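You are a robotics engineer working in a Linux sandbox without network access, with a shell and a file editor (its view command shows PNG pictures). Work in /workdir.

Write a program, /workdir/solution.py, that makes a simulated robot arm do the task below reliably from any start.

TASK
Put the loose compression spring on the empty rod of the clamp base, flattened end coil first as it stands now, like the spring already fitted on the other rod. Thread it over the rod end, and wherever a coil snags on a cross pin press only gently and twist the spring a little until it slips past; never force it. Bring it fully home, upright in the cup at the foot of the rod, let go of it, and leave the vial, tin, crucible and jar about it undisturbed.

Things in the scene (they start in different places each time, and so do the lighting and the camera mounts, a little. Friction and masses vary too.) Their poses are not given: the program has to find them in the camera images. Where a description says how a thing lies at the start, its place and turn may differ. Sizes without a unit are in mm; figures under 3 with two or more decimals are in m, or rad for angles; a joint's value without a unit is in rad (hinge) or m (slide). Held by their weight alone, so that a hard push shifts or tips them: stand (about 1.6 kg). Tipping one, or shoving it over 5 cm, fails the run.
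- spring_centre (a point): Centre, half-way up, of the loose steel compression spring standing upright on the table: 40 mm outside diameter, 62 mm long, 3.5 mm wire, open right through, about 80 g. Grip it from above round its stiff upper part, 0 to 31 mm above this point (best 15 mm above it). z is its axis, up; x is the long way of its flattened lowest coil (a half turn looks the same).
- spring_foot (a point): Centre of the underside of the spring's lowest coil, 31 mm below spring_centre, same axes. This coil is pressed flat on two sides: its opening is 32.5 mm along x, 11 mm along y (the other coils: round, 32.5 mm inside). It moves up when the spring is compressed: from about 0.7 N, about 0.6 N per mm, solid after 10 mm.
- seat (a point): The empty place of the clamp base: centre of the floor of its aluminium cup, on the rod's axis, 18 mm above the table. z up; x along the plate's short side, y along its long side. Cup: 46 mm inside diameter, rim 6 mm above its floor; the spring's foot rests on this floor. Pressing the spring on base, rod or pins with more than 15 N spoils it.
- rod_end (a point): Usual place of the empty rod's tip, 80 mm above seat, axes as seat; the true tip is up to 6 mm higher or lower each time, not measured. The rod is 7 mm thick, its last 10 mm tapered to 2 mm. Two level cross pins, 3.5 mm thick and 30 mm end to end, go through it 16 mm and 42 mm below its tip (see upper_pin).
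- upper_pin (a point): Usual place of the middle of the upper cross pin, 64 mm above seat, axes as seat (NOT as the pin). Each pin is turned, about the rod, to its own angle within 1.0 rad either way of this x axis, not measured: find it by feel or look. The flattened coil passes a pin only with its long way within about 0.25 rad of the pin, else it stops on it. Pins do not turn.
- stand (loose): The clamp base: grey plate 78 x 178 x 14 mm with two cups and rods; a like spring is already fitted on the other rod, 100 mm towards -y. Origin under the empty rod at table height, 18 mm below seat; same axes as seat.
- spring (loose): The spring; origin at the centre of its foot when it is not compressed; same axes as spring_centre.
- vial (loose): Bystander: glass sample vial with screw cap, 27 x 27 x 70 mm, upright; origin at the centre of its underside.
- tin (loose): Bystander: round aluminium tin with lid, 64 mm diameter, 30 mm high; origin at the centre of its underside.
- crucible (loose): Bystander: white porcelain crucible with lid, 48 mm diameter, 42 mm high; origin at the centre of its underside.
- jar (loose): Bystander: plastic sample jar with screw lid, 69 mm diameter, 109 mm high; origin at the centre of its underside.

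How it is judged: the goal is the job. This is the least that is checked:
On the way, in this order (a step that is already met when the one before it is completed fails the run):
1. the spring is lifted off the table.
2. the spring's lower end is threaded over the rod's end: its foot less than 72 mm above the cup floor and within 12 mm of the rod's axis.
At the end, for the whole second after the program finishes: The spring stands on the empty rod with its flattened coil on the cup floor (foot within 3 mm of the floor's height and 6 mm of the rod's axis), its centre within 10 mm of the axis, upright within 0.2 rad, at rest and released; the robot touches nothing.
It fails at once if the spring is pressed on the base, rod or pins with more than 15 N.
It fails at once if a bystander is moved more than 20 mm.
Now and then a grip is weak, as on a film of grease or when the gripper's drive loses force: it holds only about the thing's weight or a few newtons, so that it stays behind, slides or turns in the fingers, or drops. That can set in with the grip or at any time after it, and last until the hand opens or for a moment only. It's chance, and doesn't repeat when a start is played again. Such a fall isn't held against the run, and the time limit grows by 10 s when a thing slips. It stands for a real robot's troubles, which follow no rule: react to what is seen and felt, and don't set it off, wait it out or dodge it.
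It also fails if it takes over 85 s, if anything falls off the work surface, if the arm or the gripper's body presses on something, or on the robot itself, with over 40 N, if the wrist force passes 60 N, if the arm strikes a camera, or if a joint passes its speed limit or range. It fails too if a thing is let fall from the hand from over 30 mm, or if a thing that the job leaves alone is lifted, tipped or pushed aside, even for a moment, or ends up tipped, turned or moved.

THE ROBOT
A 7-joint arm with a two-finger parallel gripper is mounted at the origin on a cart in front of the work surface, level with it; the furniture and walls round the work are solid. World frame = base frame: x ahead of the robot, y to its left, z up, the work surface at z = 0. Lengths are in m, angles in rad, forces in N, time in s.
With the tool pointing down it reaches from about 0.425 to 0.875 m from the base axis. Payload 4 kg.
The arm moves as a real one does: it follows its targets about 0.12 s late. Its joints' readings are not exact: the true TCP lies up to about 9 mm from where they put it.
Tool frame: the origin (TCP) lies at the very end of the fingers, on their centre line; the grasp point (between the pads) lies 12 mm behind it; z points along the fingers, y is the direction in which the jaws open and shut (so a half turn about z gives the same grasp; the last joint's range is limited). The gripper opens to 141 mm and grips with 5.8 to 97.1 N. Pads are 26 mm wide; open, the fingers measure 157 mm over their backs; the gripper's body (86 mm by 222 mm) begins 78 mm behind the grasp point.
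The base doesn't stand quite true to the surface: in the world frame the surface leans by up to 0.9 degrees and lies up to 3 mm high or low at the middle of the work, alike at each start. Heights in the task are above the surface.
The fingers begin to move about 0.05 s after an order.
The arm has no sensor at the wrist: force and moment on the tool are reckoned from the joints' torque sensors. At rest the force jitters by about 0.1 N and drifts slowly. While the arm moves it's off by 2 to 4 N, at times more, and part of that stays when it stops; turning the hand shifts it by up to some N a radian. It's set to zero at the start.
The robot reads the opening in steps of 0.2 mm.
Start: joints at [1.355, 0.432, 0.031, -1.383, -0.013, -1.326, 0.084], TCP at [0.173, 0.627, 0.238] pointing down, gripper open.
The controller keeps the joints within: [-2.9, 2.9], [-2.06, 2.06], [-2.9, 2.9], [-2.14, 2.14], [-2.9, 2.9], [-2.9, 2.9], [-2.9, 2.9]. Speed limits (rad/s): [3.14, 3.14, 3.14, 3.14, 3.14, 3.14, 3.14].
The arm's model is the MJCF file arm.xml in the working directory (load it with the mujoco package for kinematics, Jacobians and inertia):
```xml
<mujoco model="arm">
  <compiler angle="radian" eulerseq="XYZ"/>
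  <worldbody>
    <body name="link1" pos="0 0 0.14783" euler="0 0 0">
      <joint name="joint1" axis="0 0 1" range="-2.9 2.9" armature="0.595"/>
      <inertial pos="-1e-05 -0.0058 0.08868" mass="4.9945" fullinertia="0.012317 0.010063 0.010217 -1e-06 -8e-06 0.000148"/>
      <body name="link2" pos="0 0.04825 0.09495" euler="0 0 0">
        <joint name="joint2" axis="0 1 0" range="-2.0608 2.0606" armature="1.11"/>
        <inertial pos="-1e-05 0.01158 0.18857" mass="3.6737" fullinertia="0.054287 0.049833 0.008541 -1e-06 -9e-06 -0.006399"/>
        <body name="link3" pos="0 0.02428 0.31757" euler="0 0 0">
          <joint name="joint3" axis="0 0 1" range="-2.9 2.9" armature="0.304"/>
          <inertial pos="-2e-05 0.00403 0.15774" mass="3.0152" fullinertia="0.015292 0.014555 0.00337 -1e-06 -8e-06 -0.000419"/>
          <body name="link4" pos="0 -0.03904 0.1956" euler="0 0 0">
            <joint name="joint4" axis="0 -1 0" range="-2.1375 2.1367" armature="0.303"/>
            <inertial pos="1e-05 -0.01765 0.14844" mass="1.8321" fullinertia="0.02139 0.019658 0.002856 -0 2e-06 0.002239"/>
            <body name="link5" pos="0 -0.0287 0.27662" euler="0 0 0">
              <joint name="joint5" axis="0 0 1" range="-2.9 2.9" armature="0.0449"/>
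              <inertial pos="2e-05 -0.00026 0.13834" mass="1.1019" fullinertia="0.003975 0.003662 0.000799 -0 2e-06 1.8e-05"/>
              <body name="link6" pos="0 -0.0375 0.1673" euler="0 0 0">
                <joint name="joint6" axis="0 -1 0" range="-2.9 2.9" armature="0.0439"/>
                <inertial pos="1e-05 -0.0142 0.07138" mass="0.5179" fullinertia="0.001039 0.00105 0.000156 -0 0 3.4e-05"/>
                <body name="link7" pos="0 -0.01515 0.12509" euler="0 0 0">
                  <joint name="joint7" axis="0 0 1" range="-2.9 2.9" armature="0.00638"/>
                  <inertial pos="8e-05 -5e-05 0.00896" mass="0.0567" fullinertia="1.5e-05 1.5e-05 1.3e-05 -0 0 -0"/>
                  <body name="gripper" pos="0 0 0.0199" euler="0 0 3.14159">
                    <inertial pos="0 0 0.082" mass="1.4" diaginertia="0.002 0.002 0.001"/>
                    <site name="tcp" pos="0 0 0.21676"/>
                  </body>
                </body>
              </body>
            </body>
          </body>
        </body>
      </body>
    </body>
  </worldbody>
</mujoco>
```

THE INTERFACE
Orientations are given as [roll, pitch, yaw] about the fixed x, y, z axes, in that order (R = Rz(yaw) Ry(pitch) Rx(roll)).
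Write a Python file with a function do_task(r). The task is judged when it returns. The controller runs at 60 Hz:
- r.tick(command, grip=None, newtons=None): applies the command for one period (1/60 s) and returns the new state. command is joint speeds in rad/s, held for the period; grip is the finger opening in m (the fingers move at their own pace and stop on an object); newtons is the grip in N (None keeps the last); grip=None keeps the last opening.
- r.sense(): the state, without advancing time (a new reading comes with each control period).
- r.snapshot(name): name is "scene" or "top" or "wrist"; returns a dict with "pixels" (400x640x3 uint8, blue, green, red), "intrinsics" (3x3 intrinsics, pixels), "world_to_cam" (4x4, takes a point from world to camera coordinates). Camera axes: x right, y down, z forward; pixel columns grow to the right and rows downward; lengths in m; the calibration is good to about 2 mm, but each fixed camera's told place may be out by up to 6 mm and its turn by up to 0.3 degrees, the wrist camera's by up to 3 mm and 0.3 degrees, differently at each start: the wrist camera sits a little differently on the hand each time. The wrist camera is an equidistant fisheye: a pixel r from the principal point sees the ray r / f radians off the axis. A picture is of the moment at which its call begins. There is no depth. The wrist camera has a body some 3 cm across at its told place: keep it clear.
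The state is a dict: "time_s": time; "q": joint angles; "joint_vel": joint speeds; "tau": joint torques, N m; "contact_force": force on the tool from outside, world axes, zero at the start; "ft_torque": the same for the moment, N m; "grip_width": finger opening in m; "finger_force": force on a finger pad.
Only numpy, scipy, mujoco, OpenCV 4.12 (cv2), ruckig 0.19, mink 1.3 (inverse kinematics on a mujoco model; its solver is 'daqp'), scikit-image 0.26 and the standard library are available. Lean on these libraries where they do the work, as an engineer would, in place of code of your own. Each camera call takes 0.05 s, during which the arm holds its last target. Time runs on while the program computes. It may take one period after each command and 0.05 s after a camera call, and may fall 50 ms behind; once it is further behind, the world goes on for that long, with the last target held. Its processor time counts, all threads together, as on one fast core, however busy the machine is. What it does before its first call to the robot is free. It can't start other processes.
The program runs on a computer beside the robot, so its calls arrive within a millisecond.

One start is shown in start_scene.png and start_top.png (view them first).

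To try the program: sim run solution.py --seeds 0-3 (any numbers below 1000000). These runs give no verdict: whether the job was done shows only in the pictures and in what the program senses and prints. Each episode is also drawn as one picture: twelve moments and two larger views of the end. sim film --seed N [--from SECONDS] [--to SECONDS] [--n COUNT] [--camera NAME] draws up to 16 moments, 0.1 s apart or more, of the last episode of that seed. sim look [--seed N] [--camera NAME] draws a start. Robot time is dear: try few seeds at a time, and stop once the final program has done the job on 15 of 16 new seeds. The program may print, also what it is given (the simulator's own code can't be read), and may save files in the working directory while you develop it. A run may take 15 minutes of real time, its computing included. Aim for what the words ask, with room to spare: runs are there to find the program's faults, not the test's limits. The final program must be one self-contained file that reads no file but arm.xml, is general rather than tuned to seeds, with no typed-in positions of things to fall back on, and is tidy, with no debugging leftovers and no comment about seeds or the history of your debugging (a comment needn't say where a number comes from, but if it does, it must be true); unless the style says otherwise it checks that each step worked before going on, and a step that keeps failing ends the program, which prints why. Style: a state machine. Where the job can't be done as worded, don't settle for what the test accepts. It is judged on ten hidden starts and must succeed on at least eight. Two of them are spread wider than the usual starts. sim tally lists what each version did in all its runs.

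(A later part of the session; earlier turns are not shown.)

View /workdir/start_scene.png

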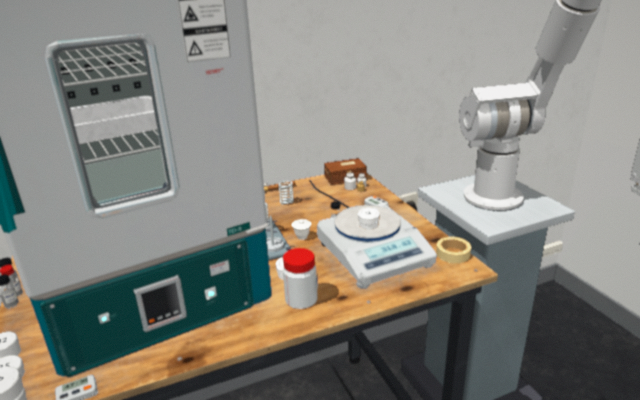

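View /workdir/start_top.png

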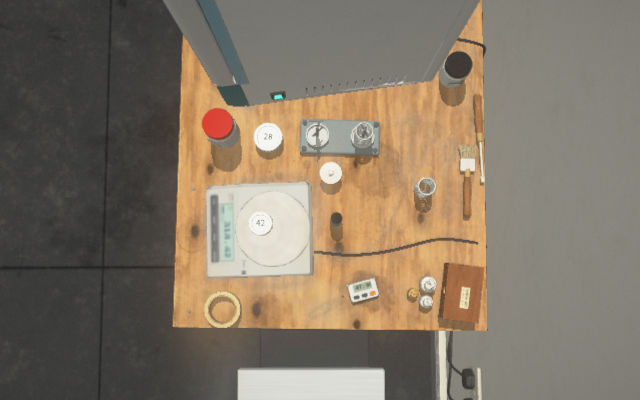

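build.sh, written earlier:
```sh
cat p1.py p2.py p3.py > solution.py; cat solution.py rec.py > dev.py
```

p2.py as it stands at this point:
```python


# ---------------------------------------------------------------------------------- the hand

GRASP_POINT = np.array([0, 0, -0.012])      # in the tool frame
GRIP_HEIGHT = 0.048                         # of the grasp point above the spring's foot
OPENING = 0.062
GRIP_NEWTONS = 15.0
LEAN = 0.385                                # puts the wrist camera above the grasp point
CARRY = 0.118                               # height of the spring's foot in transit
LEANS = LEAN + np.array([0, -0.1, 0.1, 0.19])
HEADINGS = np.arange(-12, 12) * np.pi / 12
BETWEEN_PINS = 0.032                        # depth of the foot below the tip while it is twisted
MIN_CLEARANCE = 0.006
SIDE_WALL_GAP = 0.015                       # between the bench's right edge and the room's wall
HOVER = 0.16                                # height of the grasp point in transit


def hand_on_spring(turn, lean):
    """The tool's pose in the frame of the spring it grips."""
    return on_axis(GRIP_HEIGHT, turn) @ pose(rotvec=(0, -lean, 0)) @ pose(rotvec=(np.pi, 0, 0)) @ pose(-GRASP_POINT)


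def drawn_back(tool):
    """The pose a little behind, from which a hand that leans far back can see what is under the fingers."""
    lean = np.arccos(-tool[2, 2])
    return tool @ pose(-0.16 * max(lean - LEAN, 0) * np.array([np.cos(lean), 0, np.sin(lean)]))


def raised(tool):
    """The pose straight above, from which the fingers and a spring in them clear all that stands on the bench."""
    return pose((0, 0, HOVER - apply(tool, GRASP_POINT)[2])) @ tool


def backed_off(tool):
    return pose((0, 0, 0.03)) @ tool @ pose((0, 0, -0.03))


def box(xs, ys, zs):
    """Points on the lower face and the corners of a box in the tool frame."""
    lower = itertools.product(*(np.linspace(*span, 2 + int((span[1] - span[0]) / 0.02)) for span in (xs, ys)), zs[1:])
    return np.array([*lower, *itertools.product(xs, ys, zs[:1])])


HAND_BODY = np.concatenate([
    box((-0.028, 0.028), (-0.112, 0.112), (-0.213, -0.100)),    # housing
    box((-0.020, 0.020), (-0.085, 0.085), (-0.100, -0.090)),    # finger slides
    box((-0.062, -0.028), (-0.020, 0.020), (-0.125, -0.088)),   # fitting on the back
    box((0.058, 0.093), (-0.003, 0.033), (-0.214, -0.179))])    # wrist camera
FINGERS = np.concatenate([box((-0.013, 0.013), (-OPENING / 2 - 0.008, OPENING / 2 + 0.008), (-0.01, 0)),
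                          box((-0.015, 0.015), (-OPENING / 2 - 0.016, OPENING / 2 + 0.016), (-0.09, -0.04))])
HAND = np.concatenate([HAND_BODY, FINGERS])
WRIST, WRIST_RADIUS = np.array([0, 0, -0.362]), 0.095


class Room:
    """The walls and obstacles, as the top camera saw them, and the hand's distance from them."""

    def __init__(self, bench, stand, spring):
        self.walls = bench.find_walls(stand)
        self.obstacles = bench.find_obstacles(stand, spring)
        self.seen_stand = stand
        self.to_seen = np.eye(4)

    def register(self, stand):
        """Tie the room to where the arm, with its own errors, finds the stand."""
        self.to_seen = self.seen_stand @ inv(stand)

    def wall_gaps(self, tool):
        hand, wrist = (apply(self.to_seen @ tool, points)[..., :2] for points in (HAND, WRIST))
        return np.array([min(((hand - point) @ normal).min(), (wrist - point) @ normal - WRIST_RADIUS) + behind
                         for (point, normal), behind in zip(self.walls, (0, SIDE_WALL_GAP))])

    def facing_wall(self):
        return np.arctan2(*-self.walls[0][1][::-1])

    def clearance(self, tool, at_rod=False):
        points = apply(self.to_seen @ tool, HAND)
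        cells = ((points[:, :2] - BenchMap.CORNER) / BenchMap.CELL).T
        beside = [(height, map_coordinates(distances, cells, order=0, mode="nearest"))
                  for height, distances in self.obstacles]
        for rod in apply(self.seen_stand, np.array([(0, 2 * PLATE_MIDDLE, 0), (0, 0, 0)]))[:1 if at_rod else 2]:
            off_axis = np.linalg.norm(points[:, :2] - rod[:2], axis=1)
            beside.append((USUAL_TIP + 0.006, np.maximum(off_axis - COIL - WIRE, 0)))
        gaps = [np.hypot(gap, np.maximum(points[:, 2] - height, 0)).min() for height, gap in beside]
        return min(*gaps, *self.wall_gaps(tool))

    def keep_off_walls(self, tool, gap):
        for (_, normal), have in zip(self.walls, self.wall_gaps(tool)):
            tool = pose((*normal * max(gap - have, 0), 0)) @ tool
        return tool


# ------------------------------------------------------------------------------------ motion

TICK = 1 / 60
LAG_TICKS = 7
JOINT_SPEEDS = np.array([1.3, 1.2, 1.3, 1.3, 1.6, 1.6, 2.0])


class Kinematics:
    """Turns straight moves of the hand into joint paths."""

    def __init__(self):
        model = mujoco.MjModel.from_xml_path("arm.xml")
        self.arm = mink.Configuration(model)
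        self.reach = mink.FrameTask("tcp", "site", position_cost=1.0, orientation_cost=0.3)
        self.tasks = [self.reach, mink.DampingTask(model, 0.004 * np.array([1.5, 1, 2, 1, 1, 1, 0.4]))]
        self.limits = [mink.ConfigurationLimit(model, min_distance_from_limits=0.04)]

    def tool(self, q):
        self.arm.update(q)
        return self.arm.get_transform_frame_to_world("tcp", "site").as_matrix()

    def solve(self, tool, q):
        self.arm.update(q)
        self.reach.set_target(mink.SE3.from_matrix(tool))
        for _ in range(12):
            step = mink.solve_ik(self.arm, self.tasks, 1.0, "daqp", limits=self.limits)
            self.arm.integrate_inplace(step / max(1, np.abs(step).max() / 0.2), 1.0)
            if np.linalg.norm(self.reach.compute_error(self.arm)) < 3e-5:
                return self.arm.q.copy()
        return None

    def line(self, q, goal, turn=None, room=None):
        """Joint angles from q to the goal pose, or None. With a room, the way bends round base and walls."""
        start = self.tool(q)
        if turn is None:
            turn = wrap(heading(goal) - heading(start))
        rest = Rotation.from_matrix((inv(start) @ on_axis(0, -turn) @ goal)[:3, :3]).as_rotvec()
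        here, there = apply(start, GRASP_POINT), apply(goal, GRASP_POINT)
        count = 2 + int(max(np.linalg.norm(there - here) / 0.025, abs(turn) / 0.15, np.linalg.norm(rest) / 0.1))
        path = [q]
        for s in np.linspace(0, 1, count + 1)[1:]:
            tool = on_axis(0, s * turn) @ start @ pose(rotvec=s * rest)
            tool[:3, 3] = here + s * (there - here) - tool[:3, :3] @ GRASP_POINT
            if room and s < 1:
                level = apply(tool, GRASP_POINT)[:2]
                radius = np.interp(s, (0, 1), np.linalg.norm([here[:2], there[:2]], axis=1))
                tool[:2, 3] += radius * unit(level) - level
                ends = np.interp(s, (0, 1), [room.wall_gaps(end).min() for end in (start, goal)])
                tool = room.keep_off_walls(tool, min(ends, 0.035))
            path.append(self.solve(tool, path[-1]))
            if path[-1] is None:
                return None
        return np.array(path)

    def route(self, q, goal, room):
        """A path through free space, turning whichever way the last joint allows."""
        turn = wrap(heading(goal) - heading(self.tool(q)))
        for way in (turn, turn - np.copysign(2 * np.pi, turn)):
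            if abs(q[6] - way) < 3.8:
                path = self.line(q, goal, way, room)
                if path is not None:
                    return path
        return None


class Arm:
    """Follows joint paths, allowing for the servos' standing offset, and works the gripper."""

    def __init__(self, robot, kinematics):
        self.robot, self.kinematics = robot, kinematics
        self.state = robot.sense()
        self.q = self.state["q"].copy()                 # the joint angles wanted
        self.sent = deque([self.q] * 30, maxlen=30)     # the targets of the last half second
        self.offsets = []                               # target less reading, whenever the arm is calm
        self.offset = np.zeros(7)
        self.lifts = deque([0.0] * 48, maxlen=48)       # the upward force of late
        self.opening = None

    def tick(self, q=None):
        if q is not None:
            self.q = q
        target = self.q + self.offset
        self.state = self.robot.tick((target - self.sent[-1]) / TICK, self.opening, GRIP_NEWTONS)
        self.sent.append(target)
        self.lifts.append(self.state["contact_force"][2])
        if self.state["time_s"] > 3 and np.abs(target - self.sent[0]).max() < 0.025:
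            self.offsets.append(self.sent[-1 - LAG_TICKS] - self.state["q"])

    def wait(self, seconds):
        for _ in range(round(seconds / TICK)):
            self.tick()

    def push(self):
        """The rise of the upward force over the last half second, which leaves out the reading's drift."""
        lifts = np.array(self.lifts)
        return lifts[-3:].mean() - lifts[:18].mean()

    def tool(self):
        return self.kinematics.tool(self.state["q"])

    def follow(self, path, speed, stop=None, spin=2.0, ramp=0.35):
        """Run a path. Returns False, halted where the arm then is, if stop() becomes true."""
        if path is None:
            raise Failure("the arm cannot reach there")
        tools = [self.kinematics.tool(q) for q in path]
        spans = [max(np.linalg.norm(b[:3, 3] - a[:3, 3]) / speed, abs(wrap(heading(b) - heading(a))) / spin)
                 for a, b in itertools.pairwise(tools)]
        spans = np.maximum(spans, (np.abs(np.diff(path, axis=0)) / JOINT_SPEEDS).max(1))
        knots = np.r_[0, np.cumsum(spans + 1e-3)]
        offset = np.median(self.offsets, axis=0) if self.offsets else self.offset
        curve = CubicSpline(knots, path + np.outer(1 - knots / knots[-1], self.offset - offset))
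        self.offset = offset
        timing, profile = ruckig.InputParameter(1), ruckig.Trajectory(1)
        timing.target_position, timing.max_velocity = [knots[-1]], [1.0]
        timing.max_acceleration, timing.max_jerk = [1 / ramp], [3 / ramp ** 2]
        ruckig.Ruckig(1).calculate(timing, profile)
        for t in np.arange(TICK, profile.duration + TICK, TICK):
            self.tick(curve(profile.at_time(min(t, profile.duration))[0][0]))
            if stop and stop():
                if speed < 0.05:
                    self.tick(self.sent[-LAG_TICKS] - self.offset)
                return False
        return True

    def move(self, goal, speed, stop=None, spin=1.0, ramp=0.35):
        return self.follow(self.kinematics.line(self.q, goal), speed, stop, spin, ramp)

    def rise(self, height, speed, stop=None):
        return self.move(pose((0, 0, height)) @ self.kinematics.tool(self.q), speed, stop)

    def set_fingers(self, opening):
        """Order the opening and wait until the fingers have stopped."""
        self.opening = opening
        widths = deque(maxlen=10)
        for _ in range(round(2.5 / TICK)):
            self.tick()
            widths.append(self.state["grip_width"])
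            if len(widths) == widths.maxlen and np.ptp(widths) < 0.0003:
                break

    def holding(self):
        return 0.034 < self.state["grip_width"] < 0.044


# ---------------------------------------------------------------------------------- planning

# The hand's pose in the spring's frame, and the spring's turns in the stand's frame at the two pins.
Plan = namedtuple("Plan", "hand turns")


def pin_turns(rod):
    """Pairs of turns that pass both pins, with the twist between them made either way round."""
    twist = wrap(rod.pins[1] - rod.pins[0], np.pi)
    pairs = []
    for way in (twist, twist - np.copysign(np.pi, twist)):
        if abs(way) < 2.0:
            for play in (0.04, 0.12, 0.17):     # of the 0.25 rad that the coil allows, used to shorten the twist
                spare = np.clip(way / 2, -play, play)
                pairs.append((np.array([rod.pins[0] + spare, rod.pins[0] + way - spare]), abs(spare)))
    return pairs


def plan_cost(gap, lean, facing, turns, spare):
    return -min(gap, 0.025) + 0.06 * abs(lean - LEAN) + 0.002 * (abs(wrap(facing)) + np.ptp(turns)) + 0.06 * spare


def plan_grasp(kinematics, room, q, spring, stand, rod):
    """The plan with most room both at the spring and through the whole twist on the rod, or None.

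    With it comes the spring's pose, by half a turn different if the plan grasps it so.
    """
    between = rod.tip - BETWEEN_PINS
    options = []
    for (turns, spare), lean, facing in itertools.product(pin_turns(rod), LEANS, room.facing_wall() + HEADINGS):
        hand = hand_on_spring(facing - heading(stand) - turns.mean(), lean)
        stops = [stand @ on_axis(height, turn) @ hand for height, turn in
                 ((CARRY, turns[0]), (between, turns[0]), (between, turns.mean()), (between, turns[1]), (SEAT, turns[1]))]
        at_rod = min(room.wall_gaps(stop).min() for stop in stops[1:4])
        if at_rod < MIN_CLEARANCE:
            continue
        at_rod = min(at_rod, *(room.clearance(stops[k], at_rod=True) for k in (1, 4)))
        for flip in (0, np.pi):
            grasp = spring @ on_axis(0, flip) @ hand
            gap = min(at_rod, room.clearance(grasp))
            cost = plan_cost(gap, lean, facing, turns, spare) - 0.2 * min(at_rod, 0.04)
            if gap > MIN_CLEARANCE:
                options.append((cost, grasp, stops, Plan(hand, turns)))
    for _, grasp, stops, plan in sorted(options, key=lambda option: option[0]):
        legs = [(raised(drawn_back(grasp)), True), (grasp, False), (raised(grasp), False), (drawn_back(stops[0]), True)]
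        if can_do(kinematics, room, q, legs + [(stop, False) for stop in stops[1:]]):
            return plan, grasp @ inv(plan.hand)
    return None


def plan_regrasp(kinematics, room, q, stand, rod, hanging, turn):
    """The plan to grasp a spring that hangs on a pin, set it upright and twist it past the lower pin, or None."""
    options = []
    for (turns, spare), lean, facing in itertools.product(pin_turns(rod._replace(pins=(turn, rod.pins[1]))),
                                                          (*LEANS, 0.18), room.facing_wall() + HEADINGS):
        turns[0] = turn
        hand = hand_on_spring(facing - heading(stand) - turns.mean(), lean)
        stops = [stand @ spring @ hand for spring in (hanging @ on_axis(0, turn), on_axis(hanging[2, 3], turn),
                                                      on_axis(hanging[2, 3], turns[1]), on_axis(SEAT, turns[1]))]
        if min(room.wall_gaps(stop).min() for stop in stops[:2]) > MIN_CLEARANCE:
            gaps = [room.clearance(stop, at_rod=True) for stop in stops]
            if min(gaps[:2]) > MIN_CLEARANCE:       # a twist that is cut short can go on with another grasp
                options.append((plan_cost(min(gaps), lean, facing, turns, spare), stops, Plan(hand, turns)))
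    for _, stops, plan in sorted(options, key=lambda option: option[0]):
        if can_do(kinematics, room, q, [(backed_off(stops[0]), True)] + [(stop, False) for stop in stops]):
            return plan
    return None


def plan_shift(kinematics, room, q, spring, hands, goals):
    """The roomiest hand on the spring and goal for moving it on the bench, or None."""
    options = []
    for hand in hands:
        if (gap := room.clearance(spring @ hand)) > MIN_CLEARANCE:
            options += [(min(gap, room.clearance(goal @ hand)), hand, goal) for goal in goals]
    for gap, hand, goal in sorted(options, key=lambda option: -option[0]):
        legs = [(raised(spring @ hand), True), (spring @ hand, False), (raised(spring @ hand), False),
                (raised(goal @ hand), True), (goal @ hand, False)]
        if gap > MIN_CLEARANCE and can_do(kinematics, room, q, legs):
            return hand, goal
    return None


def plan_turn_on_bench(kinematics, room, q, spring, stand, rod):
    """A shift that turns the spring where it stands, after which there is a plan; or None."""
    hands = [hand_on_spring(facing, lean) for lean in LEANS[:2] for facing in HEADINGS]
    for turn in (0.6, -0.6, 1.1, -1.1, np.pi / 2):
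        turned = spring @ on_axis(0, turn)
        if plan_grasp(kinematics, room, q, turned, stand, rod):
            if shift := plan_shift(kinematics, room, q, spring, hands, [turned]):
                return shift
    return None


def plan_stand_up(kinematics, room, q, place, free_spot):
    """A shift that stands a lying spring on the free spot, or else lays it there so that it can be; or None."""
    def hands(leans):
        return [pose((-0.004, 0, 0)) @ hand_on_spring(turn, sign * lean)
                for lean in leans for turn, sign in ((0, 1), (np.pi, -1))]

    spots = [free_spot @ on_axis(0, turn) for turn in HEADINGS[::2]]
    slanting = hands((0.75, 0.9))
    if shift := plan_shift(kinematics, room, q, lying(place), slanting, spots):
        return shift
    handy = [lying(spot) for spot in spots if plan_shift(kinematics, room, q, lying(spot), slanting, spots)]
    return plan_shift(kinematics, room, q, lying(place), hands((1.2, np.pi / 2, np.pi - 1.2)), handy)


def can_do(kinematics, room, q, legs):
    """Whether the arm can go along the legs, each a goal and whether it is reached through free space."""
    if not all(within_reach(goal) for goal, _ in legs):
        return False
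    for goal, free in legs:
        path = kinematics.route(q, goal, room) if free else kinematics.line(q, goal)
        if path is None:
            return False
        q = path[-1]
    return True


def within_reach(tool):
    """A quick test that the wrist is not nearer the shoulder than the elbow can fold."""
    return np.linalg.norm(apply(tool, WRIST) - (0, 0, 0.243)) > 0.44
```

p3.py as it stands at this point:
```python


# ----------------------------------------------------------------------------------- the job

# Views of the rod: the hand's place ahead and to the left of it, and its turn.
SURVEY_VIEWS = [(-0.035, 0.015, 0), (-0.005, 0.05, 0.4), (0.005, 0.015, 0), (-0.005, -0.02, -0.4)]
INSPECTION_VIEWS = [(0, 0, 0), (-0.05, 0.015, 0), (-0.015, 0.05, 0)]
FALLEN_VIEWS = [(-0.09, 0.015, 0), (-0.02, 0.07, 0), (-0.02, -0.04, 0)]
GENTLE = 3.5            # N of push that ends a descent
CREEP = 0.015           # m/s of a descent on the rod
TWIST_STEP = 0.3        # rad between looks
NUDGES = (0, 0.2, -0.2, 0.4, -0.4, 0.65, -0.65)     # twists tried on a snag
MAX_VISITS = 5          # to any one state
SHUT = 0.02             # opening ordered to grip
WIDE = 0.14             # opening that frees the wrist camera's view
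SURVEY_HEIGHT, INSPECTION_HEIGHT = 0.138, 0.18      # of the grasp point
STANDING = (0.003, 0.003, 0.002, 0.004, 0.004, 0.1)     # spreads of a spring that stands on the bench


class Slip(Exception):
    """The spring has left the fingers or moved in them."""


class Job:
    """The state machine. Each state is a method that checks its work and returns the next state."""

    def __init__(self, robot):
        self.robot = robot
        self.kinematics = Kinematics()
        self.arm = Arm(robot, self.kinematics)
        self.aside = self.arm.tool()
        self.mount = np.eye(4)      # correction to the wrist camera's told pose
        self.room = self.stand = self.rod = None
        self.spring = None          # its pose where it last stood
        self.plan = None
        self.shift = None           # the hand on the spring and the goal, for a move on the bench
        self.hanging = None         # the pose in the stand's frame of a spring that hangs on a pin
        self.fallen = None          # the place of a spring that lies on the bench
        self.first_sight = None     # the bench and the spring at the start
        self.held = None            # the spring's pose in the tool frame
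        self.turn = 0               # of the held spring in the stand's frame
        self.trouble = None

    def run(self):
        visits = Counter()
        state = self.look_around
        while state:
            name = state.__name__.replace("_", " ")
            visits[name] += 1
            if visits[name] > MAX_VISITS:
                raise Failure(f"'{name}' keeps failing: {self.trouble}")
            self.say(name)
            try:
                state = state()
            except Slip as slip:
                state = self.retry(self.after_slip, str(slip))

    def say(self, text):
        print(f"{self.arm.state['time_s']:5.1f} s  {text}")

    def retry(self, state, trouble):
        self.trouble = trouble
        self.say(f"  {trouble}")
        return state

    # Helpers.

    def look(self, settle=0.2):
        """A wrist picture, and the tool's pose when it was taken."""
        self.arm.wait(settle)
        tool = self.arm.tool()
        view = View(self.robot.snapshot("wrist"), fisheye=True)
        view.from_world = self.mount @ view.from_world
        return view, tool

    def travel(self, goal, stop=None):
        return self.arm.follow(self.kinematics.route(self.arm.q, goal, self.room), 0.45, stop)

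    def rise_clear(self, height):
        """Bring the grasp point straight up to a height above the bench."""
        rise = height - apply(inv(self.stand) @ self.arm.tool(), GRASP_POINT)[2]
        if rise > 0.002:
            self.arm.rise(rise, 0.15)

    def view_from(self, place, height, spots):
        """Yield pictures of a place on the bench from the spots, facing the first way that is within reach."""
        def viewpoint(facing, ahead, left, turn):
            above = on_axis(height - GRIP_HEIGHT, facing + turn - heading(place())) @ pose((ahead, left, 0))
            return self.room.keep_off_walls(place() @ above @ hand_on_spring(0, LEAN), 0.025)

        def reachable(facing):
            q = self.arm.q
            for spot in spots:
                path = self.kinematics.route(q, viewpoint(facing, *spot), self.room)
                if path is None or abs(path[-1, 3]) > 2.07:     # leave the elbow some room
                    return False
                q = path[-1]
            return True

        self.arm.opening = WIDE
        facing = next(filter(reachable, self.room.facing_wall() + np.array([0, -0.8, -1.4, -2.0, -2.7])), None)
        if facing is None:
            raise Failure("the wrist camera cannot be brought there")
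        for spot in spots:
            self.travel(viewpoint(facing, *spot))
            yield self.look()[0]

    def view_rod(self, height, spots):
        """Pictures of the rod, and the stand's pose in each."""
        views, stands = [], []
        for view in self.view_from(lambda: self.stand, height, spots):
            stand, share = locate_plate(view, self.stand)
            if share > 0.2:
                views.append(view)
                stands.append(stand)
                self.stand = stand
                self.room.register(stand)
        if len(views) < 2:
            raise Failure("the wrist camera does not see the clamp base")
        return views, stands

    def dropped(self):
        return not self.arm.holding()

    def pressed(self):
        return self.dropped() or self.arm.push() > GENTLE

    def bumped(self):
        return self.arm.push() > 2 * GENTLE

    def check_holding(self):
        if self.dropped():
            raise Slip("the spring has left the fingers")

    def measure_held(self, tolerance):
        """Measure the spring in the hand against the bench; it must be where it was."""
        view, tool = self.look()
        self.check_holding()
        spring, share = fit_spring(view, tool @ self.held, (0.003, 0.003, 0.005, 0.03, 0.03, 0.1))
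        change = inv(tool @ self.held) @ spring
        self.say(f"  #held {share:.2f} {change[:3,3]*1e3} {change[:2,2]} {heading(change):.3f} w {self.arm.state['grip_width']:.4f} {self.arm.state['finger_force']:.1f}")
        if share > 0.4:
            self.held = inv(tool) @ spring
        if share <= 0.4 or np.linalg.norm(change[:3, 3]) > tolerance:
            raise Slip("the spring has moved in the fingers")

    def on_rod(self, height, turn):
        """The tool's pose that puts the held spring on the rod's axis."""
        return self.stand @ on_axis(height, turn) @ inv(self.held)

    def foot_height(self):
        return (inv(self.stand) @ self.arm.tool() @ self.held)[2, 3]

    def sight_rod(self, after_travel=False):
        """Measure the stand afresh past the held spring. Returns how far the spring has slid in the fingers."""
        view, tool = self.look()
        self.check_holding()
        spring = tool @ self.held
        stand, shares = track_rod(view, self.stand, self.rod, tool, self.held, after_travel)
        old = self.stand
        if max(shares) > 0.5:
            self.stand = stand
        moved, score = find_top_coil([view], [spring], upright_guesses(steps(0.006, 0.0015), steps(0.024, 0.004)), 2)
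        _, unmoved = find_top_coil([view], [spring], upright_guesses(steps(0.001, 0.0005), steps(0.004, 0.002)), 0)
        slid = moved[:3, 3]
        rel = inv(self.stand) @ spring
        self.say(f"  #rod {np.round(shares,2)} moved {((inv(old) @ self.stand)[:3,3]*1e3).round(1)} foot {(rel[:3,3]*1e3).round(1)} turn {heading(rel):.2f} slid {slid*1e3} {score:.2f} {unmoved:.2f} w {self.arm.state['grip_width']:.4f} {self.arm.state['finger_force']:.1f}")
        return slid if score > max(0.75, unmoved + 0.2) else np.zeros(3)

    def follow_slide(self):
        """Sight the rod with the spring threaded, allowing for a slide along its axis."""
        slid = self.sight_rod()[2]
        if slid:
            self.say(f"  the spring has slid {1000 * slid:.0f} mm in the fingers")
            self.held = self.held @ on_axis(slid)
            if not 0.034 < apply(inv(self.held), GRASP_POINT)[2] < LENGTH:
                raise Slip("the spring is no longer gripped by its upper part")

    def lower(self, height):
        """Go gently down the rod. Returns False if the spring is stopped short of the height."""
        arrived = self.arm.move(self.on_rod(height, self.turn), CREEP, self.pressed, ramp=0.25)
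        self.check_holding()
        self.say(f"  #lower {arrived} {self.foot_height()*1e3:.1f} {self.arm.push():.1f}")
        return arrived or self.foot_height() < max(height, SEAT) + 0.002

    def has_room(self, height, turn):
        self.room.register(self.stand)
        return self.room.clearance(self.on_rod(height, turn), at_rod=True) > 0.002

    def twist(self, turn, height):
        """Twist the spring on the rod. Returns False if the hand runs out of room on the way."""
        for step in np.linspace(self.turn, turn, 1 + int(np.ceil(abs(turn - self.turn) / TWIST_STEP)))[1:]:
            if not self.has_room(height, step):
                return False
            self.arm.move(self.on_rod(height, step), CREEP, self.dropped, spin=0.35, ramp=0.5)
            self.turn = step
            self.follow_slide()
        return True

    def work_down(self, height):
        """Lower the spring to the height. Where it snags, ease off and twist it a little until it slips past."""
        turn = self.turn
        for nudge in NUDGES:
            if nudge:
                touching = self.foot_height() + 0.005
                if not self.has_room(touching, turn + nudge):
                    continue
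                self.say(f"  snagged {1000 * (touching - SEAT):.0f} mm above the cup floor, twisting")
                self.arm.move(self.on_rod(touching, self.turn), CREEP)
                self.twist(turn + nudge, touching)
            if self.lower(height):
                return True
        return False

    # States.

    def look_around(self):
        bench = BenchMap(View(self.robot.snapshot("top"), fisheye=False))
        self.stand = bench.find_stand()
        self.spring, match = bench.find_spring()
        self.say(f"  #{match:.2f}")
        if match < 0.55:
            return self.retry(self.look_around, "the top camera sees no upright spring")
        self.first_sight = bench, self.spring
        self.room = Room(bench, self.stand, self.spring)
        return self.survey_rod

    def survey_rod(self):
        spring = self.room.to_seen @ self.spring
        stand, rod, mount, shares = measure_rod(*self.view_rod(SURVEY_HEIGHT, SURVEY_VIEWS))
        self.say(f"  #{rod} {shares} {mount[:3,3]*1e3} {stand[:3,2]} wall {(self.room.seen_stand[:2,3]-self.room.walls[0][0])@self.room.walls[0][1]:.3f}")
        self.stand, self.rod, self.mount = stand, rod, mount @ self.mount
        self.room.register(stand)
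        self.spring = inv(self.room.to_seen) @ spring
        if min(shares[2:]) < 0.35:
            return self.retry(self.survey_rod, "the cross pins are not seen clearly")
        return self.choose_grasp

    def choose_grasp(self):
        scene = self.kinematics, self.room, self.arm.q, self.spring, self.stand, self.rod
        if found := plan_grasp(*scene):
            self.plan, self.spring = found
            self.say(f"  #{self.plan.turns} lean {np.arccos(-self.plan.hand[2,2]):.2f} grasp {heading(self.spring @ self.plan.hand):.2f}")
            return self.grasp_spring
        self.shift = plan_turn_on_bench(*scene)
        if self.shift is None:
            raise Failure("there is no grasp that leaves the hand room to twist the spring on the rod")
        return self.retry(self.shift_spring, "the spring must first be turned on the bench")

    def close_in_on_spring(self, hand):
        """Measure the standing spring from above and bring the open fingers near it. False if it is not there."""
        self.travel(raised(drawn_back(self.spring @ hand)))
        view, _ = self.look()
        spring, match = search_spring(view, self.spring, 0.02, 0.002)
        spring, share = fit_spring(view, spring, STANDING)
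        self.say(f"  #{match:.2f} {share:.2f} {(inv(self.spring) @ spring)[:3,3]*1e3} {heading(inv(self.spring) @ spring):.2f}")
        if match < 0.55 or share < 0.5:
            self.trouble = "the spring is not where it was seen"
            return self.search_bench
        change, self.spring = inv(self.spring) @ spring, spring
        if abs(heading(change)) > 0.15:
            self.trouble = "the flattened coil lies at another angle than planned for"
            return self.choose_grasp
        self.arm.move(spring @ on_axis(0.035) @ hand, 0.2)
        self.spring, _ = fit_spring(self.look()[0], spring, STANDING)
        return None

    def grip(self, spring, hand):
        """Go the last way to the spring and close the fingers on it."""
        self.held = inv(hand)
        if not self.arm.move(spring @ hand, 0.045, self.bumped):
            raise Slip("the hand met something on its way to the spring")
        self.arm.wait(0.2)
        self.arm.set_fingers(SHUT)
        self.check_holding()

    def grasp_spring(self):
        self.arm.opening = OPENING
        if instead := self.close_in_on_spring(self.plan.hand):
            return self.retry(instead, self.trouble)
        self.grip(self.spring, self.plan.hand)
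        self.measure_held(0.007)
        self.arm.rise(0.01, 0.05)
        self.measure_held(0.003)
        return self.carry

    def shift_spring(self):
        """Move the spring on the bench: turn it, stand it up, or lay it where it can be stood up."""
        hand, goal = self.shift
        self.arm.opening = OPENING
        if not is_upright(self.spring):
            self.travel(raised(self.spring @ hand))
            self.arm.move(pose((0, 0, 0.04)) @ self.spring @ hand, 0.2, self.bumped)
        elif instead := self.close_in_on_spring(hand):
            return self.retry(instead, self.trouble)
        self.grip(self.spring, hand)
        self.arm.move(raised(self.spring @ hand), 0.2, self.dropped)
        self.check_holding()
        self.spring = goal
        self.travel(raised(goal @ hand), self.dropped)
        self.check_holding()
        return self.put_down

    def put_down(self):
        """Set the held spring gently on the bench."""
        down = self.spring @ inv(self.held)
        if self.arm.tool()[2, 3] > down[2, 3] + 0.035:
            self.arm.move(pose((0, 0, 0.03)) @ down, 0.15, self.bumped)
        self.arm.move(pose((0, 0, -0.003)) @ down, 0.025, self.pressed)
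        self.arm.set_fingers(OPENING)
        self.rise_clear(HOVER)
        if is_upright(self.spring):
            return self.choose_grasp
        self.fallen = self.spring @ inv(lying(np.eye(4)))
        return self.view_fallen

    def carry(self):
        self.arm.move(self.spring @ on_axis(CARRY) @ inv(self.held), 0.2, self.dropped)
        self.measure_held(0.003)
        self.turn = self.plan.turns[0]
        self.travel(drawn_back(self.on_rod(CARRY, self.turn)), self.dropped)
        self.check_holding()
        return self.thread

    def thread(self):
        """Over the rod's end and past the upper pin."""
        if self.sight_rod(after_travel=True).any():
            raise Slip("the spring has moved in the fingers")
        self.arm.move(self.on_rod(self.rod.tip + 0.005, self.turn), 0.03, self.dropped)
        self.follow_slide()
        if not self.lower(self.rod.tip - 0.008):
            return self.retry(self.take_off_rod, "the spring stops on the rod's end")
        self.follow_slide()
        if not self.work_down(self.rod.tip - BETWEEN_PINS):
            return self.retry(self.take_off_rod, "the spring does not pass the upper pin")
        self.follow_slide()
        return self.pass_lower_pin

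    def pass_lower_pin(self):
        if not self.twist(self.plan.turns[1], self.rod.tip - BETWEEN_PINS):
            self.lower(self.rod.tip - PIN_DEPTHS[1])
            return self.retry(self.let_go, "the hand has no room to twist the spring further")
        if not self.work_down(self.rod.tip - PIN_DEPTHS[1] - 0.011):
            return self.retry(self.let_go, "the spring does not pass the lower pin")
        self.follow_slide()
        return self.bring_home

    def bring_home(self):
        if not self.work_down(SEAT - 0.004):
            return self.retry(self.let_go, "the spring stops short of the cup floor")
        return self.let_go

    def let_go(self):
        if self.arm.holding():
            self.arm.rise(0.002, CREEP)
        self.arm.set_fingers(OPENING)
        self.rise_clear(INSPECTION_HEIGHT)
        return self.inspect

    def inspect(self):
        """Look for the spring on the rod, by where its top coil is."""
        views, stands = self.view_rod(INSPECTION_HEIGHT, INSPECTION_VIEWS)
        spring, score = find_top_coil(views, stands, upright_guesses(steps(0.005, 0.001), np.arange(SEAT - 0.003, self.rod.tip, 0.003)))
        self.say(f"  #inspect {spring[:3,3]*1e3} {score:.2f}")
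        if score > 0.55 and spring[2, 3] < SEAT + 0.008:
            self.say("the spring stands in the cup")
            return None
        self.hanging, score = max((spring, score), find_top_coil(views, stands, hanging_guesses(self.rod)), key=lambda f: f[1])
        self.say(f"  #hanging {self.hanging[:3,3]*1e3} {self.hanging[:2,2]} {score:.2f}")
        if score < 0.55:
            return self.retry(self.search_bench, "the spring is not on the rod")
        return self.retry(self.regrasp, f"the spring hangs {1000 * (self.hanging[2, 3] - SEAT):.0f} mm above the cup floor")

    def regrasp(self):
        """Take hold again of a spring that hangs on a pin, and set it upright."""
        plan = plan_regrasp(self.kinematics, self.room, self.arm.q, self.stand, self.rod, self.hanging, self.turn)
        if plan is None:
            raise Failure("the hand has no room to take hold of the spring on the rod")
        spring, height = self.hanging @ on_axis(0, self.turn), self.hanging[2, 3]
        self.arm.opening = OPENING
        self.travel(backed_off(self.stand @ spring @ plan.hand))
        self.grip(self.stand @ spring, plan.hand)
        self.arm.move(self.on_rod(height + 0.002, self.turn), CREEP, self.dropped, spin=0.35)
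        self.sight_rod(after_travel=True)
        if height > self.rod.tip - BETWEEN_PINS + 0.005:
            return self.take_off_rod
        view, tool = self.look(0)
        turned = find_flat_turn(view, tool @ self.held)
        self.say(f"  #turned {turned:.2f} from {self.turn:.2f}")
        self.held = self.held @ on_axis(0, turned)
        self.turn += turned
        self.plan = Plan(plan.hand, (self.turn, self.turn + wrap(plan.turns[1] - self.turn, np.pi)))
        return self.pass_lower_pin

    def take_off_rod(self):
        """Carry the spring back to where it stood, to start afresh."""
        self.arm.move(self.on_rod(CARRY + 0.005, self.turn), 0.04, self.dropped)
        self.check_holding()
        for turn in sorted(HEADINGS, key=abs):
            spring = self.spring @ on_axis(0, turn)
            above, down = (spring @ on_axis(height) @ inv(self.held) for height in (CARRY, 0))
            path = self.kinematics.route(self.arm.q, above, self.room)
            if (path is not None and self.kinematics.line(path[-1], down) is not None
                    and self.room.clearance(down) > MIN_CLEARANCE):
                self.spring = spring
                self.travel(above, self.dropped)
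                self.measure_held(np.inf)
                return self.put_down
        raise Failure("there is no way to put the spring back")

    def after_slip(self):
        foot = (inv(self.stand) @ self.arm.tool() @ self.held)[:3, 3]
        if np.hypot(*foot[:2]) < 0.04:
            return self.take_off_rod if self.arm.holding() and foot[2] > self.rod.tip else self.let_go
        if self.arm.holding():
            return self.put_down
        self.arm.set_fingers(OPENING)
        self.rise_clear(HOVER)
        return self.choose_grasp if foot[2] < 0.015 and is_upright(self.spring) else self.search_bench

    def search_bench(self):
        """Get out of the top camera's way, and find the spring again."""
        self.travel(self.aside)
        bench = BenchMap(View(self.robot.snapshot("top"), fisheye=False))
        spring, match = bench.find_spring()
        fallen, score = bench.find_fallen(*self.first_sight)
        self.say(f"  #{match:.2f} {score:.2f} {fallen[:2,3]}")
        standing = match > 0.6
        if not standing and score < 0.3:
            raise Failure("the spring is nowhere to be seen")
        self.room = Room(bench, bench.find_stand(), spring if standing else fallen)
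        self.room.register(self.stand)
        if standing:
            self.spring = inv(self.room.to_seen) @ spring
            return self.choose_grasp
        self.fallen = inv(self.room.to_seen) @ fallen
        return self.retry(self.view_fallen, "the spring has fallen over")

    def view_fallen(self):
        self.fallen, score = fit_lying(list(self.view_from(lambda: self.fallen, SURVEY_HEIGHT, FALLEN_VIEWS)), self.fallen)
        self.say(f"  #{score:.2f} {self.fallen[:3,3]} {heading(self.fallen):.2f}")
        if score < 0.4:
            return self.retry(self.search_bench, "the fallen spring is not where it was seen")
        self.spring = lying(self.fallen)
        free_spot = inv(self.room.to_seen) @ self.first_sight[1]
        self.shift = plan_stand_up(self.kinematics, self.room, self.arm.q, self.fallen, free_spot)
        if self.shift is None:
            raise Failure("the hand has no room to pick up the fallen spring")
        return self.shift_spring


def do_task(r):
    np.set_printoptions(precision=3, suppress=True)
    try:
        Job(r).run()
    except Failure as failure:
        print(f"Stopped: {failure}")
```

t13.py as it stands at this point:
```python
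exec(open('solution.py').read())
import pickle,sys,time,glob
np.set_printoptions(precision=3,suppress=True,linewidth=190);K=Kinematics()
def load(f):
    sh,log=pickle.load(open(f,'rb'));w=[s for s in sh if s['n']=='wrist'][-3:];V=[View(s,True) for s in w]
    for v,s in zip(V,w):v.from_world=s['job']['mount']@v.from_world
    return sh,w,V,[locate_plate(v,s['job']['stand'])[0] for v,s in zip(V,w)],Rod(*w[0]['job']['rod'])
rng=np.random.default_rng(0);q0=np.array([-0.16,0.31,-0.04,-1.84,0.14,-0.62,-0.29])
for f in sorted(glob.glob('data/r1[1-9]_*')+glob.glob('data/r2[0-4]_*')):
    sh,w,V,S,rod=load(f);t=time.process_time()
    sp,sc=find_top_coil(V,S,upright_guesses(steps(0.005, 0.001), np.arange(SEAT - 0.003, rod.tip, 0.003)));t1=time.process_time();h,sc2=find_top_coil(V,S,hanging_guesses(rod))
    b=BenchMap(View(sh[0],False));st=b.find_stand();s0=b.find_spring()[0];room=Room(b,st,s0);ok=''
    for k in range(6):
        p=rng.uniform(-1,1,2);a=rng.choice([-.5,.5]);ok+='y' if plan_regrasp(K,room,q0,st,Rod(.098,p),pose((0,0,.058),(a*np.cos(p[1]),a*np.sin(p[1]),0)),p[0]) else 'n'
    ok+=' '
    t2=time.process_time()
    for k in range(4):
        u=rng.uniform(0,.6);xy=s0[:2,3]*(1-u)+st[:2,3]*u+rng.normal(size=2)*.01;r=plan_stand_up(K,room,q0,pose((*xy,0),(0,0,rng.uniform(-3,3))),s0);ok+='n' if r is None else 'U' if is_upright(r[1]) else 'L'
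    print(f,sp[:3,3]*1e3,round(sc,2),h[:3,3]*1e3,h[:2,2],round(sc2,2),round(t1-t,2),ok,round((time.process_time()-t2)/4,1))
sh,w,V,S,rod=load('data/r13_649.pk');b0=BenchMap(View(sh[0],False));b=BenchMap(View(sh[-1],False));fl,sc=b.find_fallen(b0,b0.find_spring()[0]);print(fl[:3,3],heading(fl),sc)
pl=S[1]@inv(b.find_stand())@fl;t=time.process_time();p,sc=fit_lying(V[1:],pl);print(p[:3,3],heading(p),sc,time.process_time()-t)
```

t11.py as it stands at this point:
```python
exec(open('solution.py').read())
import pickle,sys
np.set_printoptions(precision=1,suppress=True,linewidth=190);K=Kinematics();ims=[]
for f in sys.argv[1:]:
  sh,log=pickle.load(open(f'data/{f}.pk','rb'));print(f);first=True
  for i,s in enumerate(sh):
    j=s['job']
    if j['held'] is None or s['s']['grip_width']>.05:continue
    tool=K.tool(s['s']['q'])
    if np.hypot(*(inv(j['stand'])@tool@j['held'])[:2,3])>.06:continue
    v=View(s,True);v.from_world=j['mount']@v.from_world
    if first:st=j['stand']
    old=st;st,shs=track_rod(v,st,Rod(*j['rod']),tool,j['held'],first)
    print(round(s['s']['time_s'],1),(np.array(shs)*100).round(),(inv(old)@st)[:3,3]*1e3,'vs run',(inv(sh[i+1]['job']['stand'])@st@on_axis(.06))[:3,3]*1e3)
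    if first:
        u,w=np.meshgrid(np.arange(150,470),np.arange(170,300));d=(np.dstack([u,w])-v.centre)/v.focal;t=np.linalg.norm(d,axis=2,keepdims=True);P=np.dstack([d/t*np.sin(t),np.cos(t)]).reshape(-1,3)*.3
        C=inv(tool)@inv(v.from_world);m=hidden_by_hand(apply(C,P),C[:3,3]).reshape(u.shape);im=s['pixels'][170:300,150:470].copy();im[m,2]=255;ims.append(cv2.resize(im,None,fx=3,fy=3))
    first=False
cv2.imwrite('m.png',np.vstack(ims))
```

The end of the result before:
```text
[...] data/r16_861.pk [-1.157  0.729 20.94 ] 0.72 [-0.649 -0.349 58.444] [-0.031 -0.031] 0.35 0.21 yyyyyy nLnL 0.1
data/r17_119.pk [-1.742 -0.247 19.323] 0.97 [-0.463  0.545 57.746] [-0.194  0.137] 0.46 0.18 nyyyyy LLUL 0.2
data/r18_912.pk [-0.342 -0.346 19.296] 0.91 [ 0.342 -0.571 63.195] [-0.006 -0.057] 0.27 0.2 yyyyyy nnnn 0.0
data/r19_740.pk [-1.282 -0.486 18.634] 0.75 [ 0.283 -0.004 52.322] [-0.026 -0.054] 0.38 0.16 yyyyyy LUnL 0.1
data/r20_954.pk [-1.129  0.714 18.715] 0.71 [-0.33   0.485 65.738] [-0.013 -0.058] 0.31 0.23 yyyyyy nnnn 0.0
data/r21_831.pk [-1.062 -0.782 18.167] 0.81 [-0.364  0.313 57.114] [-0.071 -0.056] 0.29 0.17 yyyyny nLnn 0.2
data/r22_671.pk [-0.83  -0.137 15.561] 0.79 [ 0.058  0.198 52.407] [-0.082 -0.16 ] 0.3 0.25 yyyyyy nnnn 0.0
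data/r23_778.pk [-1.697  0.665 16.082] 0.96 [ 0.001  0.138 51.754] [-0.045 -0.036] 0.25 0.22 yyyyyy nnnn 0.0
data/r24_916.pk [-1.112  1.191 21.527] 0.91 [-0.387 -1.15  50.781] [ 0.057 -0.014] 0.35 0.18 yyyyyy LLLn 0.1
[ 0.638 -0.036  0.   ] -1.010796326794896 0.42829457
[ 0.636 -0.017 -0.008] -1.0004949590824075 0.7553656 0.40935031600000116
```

```bash
cd /workdir; python - <<'E'
s=open('p2.py').read()
s=s.replace('''    def keep_off_walls(''','''    def free_spots(self):
        """A few places within reach that are farthest from everything."""
        cells = np.indices(BenchMap.SHAPE)[:, ::20, ::20].reshape(2, -1)
        xy = BenchMap.CORNER + BenchMap.CELL * cells.T
        gaps = np.min([distances[tuple(cells)] for _, distances in self.obstacles]
                      + [(xy - point) @ normal for point, normal in self.walls], axis=0)
        gaps[np.abs(np.linalg.norm(xy, axis=1) - 0.58) > 0.12] = 0
        return [inv(self.to_seen) @ pose((*xy[k], 0)) for k in np.argsort(-gaps)[:4] if gaps[k] > 0.05]

    def keep_off_walls(''')
s=s.replace("def plan_stand_up(kinematics, room, q, place, free_spot):","def plan_stand_up(kinematics, room, q, place):").replace("on the free spot, or else","on a free spot, or else")
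s=s.replace("spots = [free_spot @ on_axis(0, turn) for turn in HEADINGS[::2]]","spots = [spot @ on_axis(0, turn) for spot in room.free_spots() for turn in HEADINGS[::2]]")
s=s.replace('''    handy = [lying(spot) for spot in spots if plan_shift(kinematics, room, q, lying(spot), slanting, spots)]
''','''    roomiest = sorted(map(lying, spots), key=lambda laid: -max(room.clearance(laid @ hand) for hand in slanting))
    handy = list(itertools.islice((laid for laid in roomiest if plan_shift(kinematics, room, q, laid, slanting, spots)), 3))
''')
open('p2.py','w').write(s)
s=open('p3.py').read()
s=s.replace("        free_spot = inv(self.room.to_seen) @ self.first_sight[1]\n","").replace("self.fallen, free_spot)","self.fallen)")
open('p3.py','w').write(s)
E
sh build.sh; sed -i 's/rng.uniform(-3,3))),s0)/rng.uniform(-3,3))))/; s/for k in range(6)/for k in range(0)/; s/,1))$/,1),[x[:2,3] for x in room.free_spots()][:2])/' t13.py; OMP_NUM_THREADS=1 python t13.py | sed 's/\[.*\] 0\.[0-9]* 0\.[0-9]*//'
```

```text
data/r11_599.pk   LnLn 0.4 [array([ 0.49, -0.22]), array([ 0.49, -0.26])]
data/r12_786.pk   LULL 0.5 [array([ 0.49, -0.22]), array([ 0.53, -0.22])]
data/r13_649.pk   ULLn 0.4 [array([ 0.49, -0.22]), array([ 0.49, -0.18])]
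data/r14_10.pk   LnLn 0.4 [array([ 0.65, -0.22]), array([ 0.65, -0.18])]
data/r15_923.pk   nnnn 0.3 [array([ 0.49, -0.22]), array([ 0.49, -0.26])]
data/r16_861.pk   LnnL 0.3 [array([ 0.65, -0.06]), array([ 0.65, -0.1 ])]
data/r17_119.pk   LLUL 0.3 [array([ 0.49, -0.18]), array([ 0.49, -0.22])]
data/r18_912.pk   nnnn 0.3 [array([ 0.45, -0.3 ]), array([ 0.45, -0.18])]
data/r19_740.pk   LLLL 0.4 [array([ 0.45, -0.18]), array([ 0.45, -0.22])]
data/r20_954.pk   nLLL 0.3 [array([ 0.49, -0.18]), array([ 0.49, -0.22])]
data/r21_831.pk   nnnn 0.2 [array([ 0.49, -0.22]), array([ 0.45, -0.18])]
data/r22_671.pk   nnnL 0.2 [array([ 0.49, -0.3 ]), array([ 0.45, -0.3 ])]
data/r23_778.pk   nnnn 0.1 [array([ 0.65, -0.14]), array([ 0.65, -0.18])]
data/r24_916.pk   LLLL 0.4 [array([ 0.49, -0.22]), array([ 0.49, -0.18])]
[ 0.638 -0.036  0.   ] -1.010796326794896 0.42829457
[ 0.636 -0.017 -0.008] -1.0004949590824075 0.7553656 0.4089173579999965
```

```bash
cd /workdir; cat > t14.py <<'E'
exec(open('solution.py').read())
import pickle,glob
K=Kinematics();q0=np.array([-0.16,0.31,-0.04,-1.84,0.14,-0.62,-0.29])
hands=lambda leans:[pose((-0.004, 0, 0)) @ hand_on_spring(turn, sign * lean) for lean in leans for turn, sign in ((0, 1), (np.pi, -1))]
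for f in ('r15_923','r18_912','r21_831','r23_778'):
    sh,log=pickle.load(open(f'data/{f}.pk','rb'));b=BenchMap(View(sh[0],False));st=b.find_stand();s0=b.find_spring()[0];room=Room(b,st,s0);print(f,st[:2,3])
    sp=room.free_spots()[0]
    for h in hands((.75,.9)):
        print(' lie',[f"{room.clearance(lying(sp@on_axis(0,t))@h)*1e3:.0f}{'r' if can_do(K,room,q0,[(raised(lying(sp@on_axis(0,t))@h),True),(lying(sp@on_axis(0,t))@h,False)]) else ''}" for t in HEADINGS[::2]])
        print(' up ',[f"{room.clearance(sp@on_axis(0,t)@h)*1e3:.0f}{'r' if can_do(K,room,q0,[(raised(sp@on_axis(0,t)@h),True),(sp@on_axis(0,t)@h,False)]) else ''}" for t in HEADINGS[::2]])
E
OMP_NUM_THREADS=1 python t14.py | tr -d "',"
```

```text
r15_923 [ 0.64345494 -0.10123343]
 lie [13 -57 -156r -191r -153r -52r -83r -64r 5r 0r 0 0]
 up  [-53r -36r 11r 34r 33 26 24 -41r -129r -160r -126r -37r]
 lie [4 -57 -156r -191r -153r -52r -83r -64r 5r 25r 14 0]
 up  [-53r -36r 11r 21r 26 26 38 -41r -129r -160r -126r -37r]
 lie [28 -37r -122r -152r -119r -33r -45r -29r 7r 12r 16 7]
 up  [-88r -69r 8r 30r 24 13 12 -59 -160r -196r -157r -54r]
 lie [9 -37r -122r -152r -119r -33r -45r -29r 7r 28r 20 7]
 up  [-88r -69r 8r 0r 6 13 16 -59 -160r -196r -157r -54r]
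r18_912 [ 0.5792532  -0.11067033]
 lie [-9 -129r -228r -263r -224r -123r -37r -19r 0r 0r 0 4]
 up  [-7r 4r 22r 0r 19 6 -8 -113r -201r -232r -198r -108r]
 lie [-9 -129r -228r -263r -224r -123r -37r -19r 18r 0r 0 0]
 up  [-7r 10r 23r 0r 19 29 -8 -113r -201r -232r -198r -108r]
 lie [-8 -109r -194r -224r -191r -105r -6r 4r 15r 0r 1 12]
 up  [-42r -23r 21r 0r 9 0 -9 -131r -232r -268r -229r -126r]
 lie [-8 -109r -194r -224r -191r -105r -6r 0r 20r 0r 1 0]
 up  [-42r -23r 0r 0r 9 18 -9 -131r -232r -268r -229r -126r]
r21_831 [0.69927125 0.02819289]
 lie [6 -69 -167r -202r -163r -61r -79r -59r 28r 0r 10 0]
 up  [-49r -31r 28r 36r 35 28 20 -53r -141r -171r -137r -46r]
 lie [0 -69 -167r -202r -163r -61r -79r -59r 10r 18r 26 4]
 up  [-49r -31r 46r 26r 35 28 35 -53r -141r -171r -137r -46r]
 lie [25 -49r -134r -163r -130r -43r -41r -24r 37r 16r 25 11]
 up  [-84r -64r 23r 26r 32 17 6 -72 -172r -207r -167r -64r]
 lie [3 -49r -134r -163r -130r -43r -41r -24r 12r 23r 28 11]
 up  [-84r -64r 25r 6r 17 7 8 -72 -172r -207r -167r -64r]
r23_778 [ 0.53011595 -0.15997239]
 lie [0 0r -70r -104r -88r -200r -253r -234r -148r -22r 0r 0]
 up  [-223r -206r -129r -19r 8r 0r 0 6r -43r -74r -76r -175r]
 lie [0 0r -70r -104r -88r -200r -253r -234r -148r -22r 0r 0]
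 up  [-223r -206r -129r -19r 0r 0r 0 10r -43r -74r -76r -175r]
 lie [0r 1r -36r -66r -73r -169r -215r -199r -125r -19r 0r 0r]
 up  [-258r -239r -151r -21r 2r 0 0 3r -74r -109r -90r -204r]
 lie [0r 1r -36r -66r -73r -169r -215r -199r -125r -19r 0r 0r]
 up  [-258r -239r -151r -21r 0r 0 0 4r -74r -109r -90r -204r]
```

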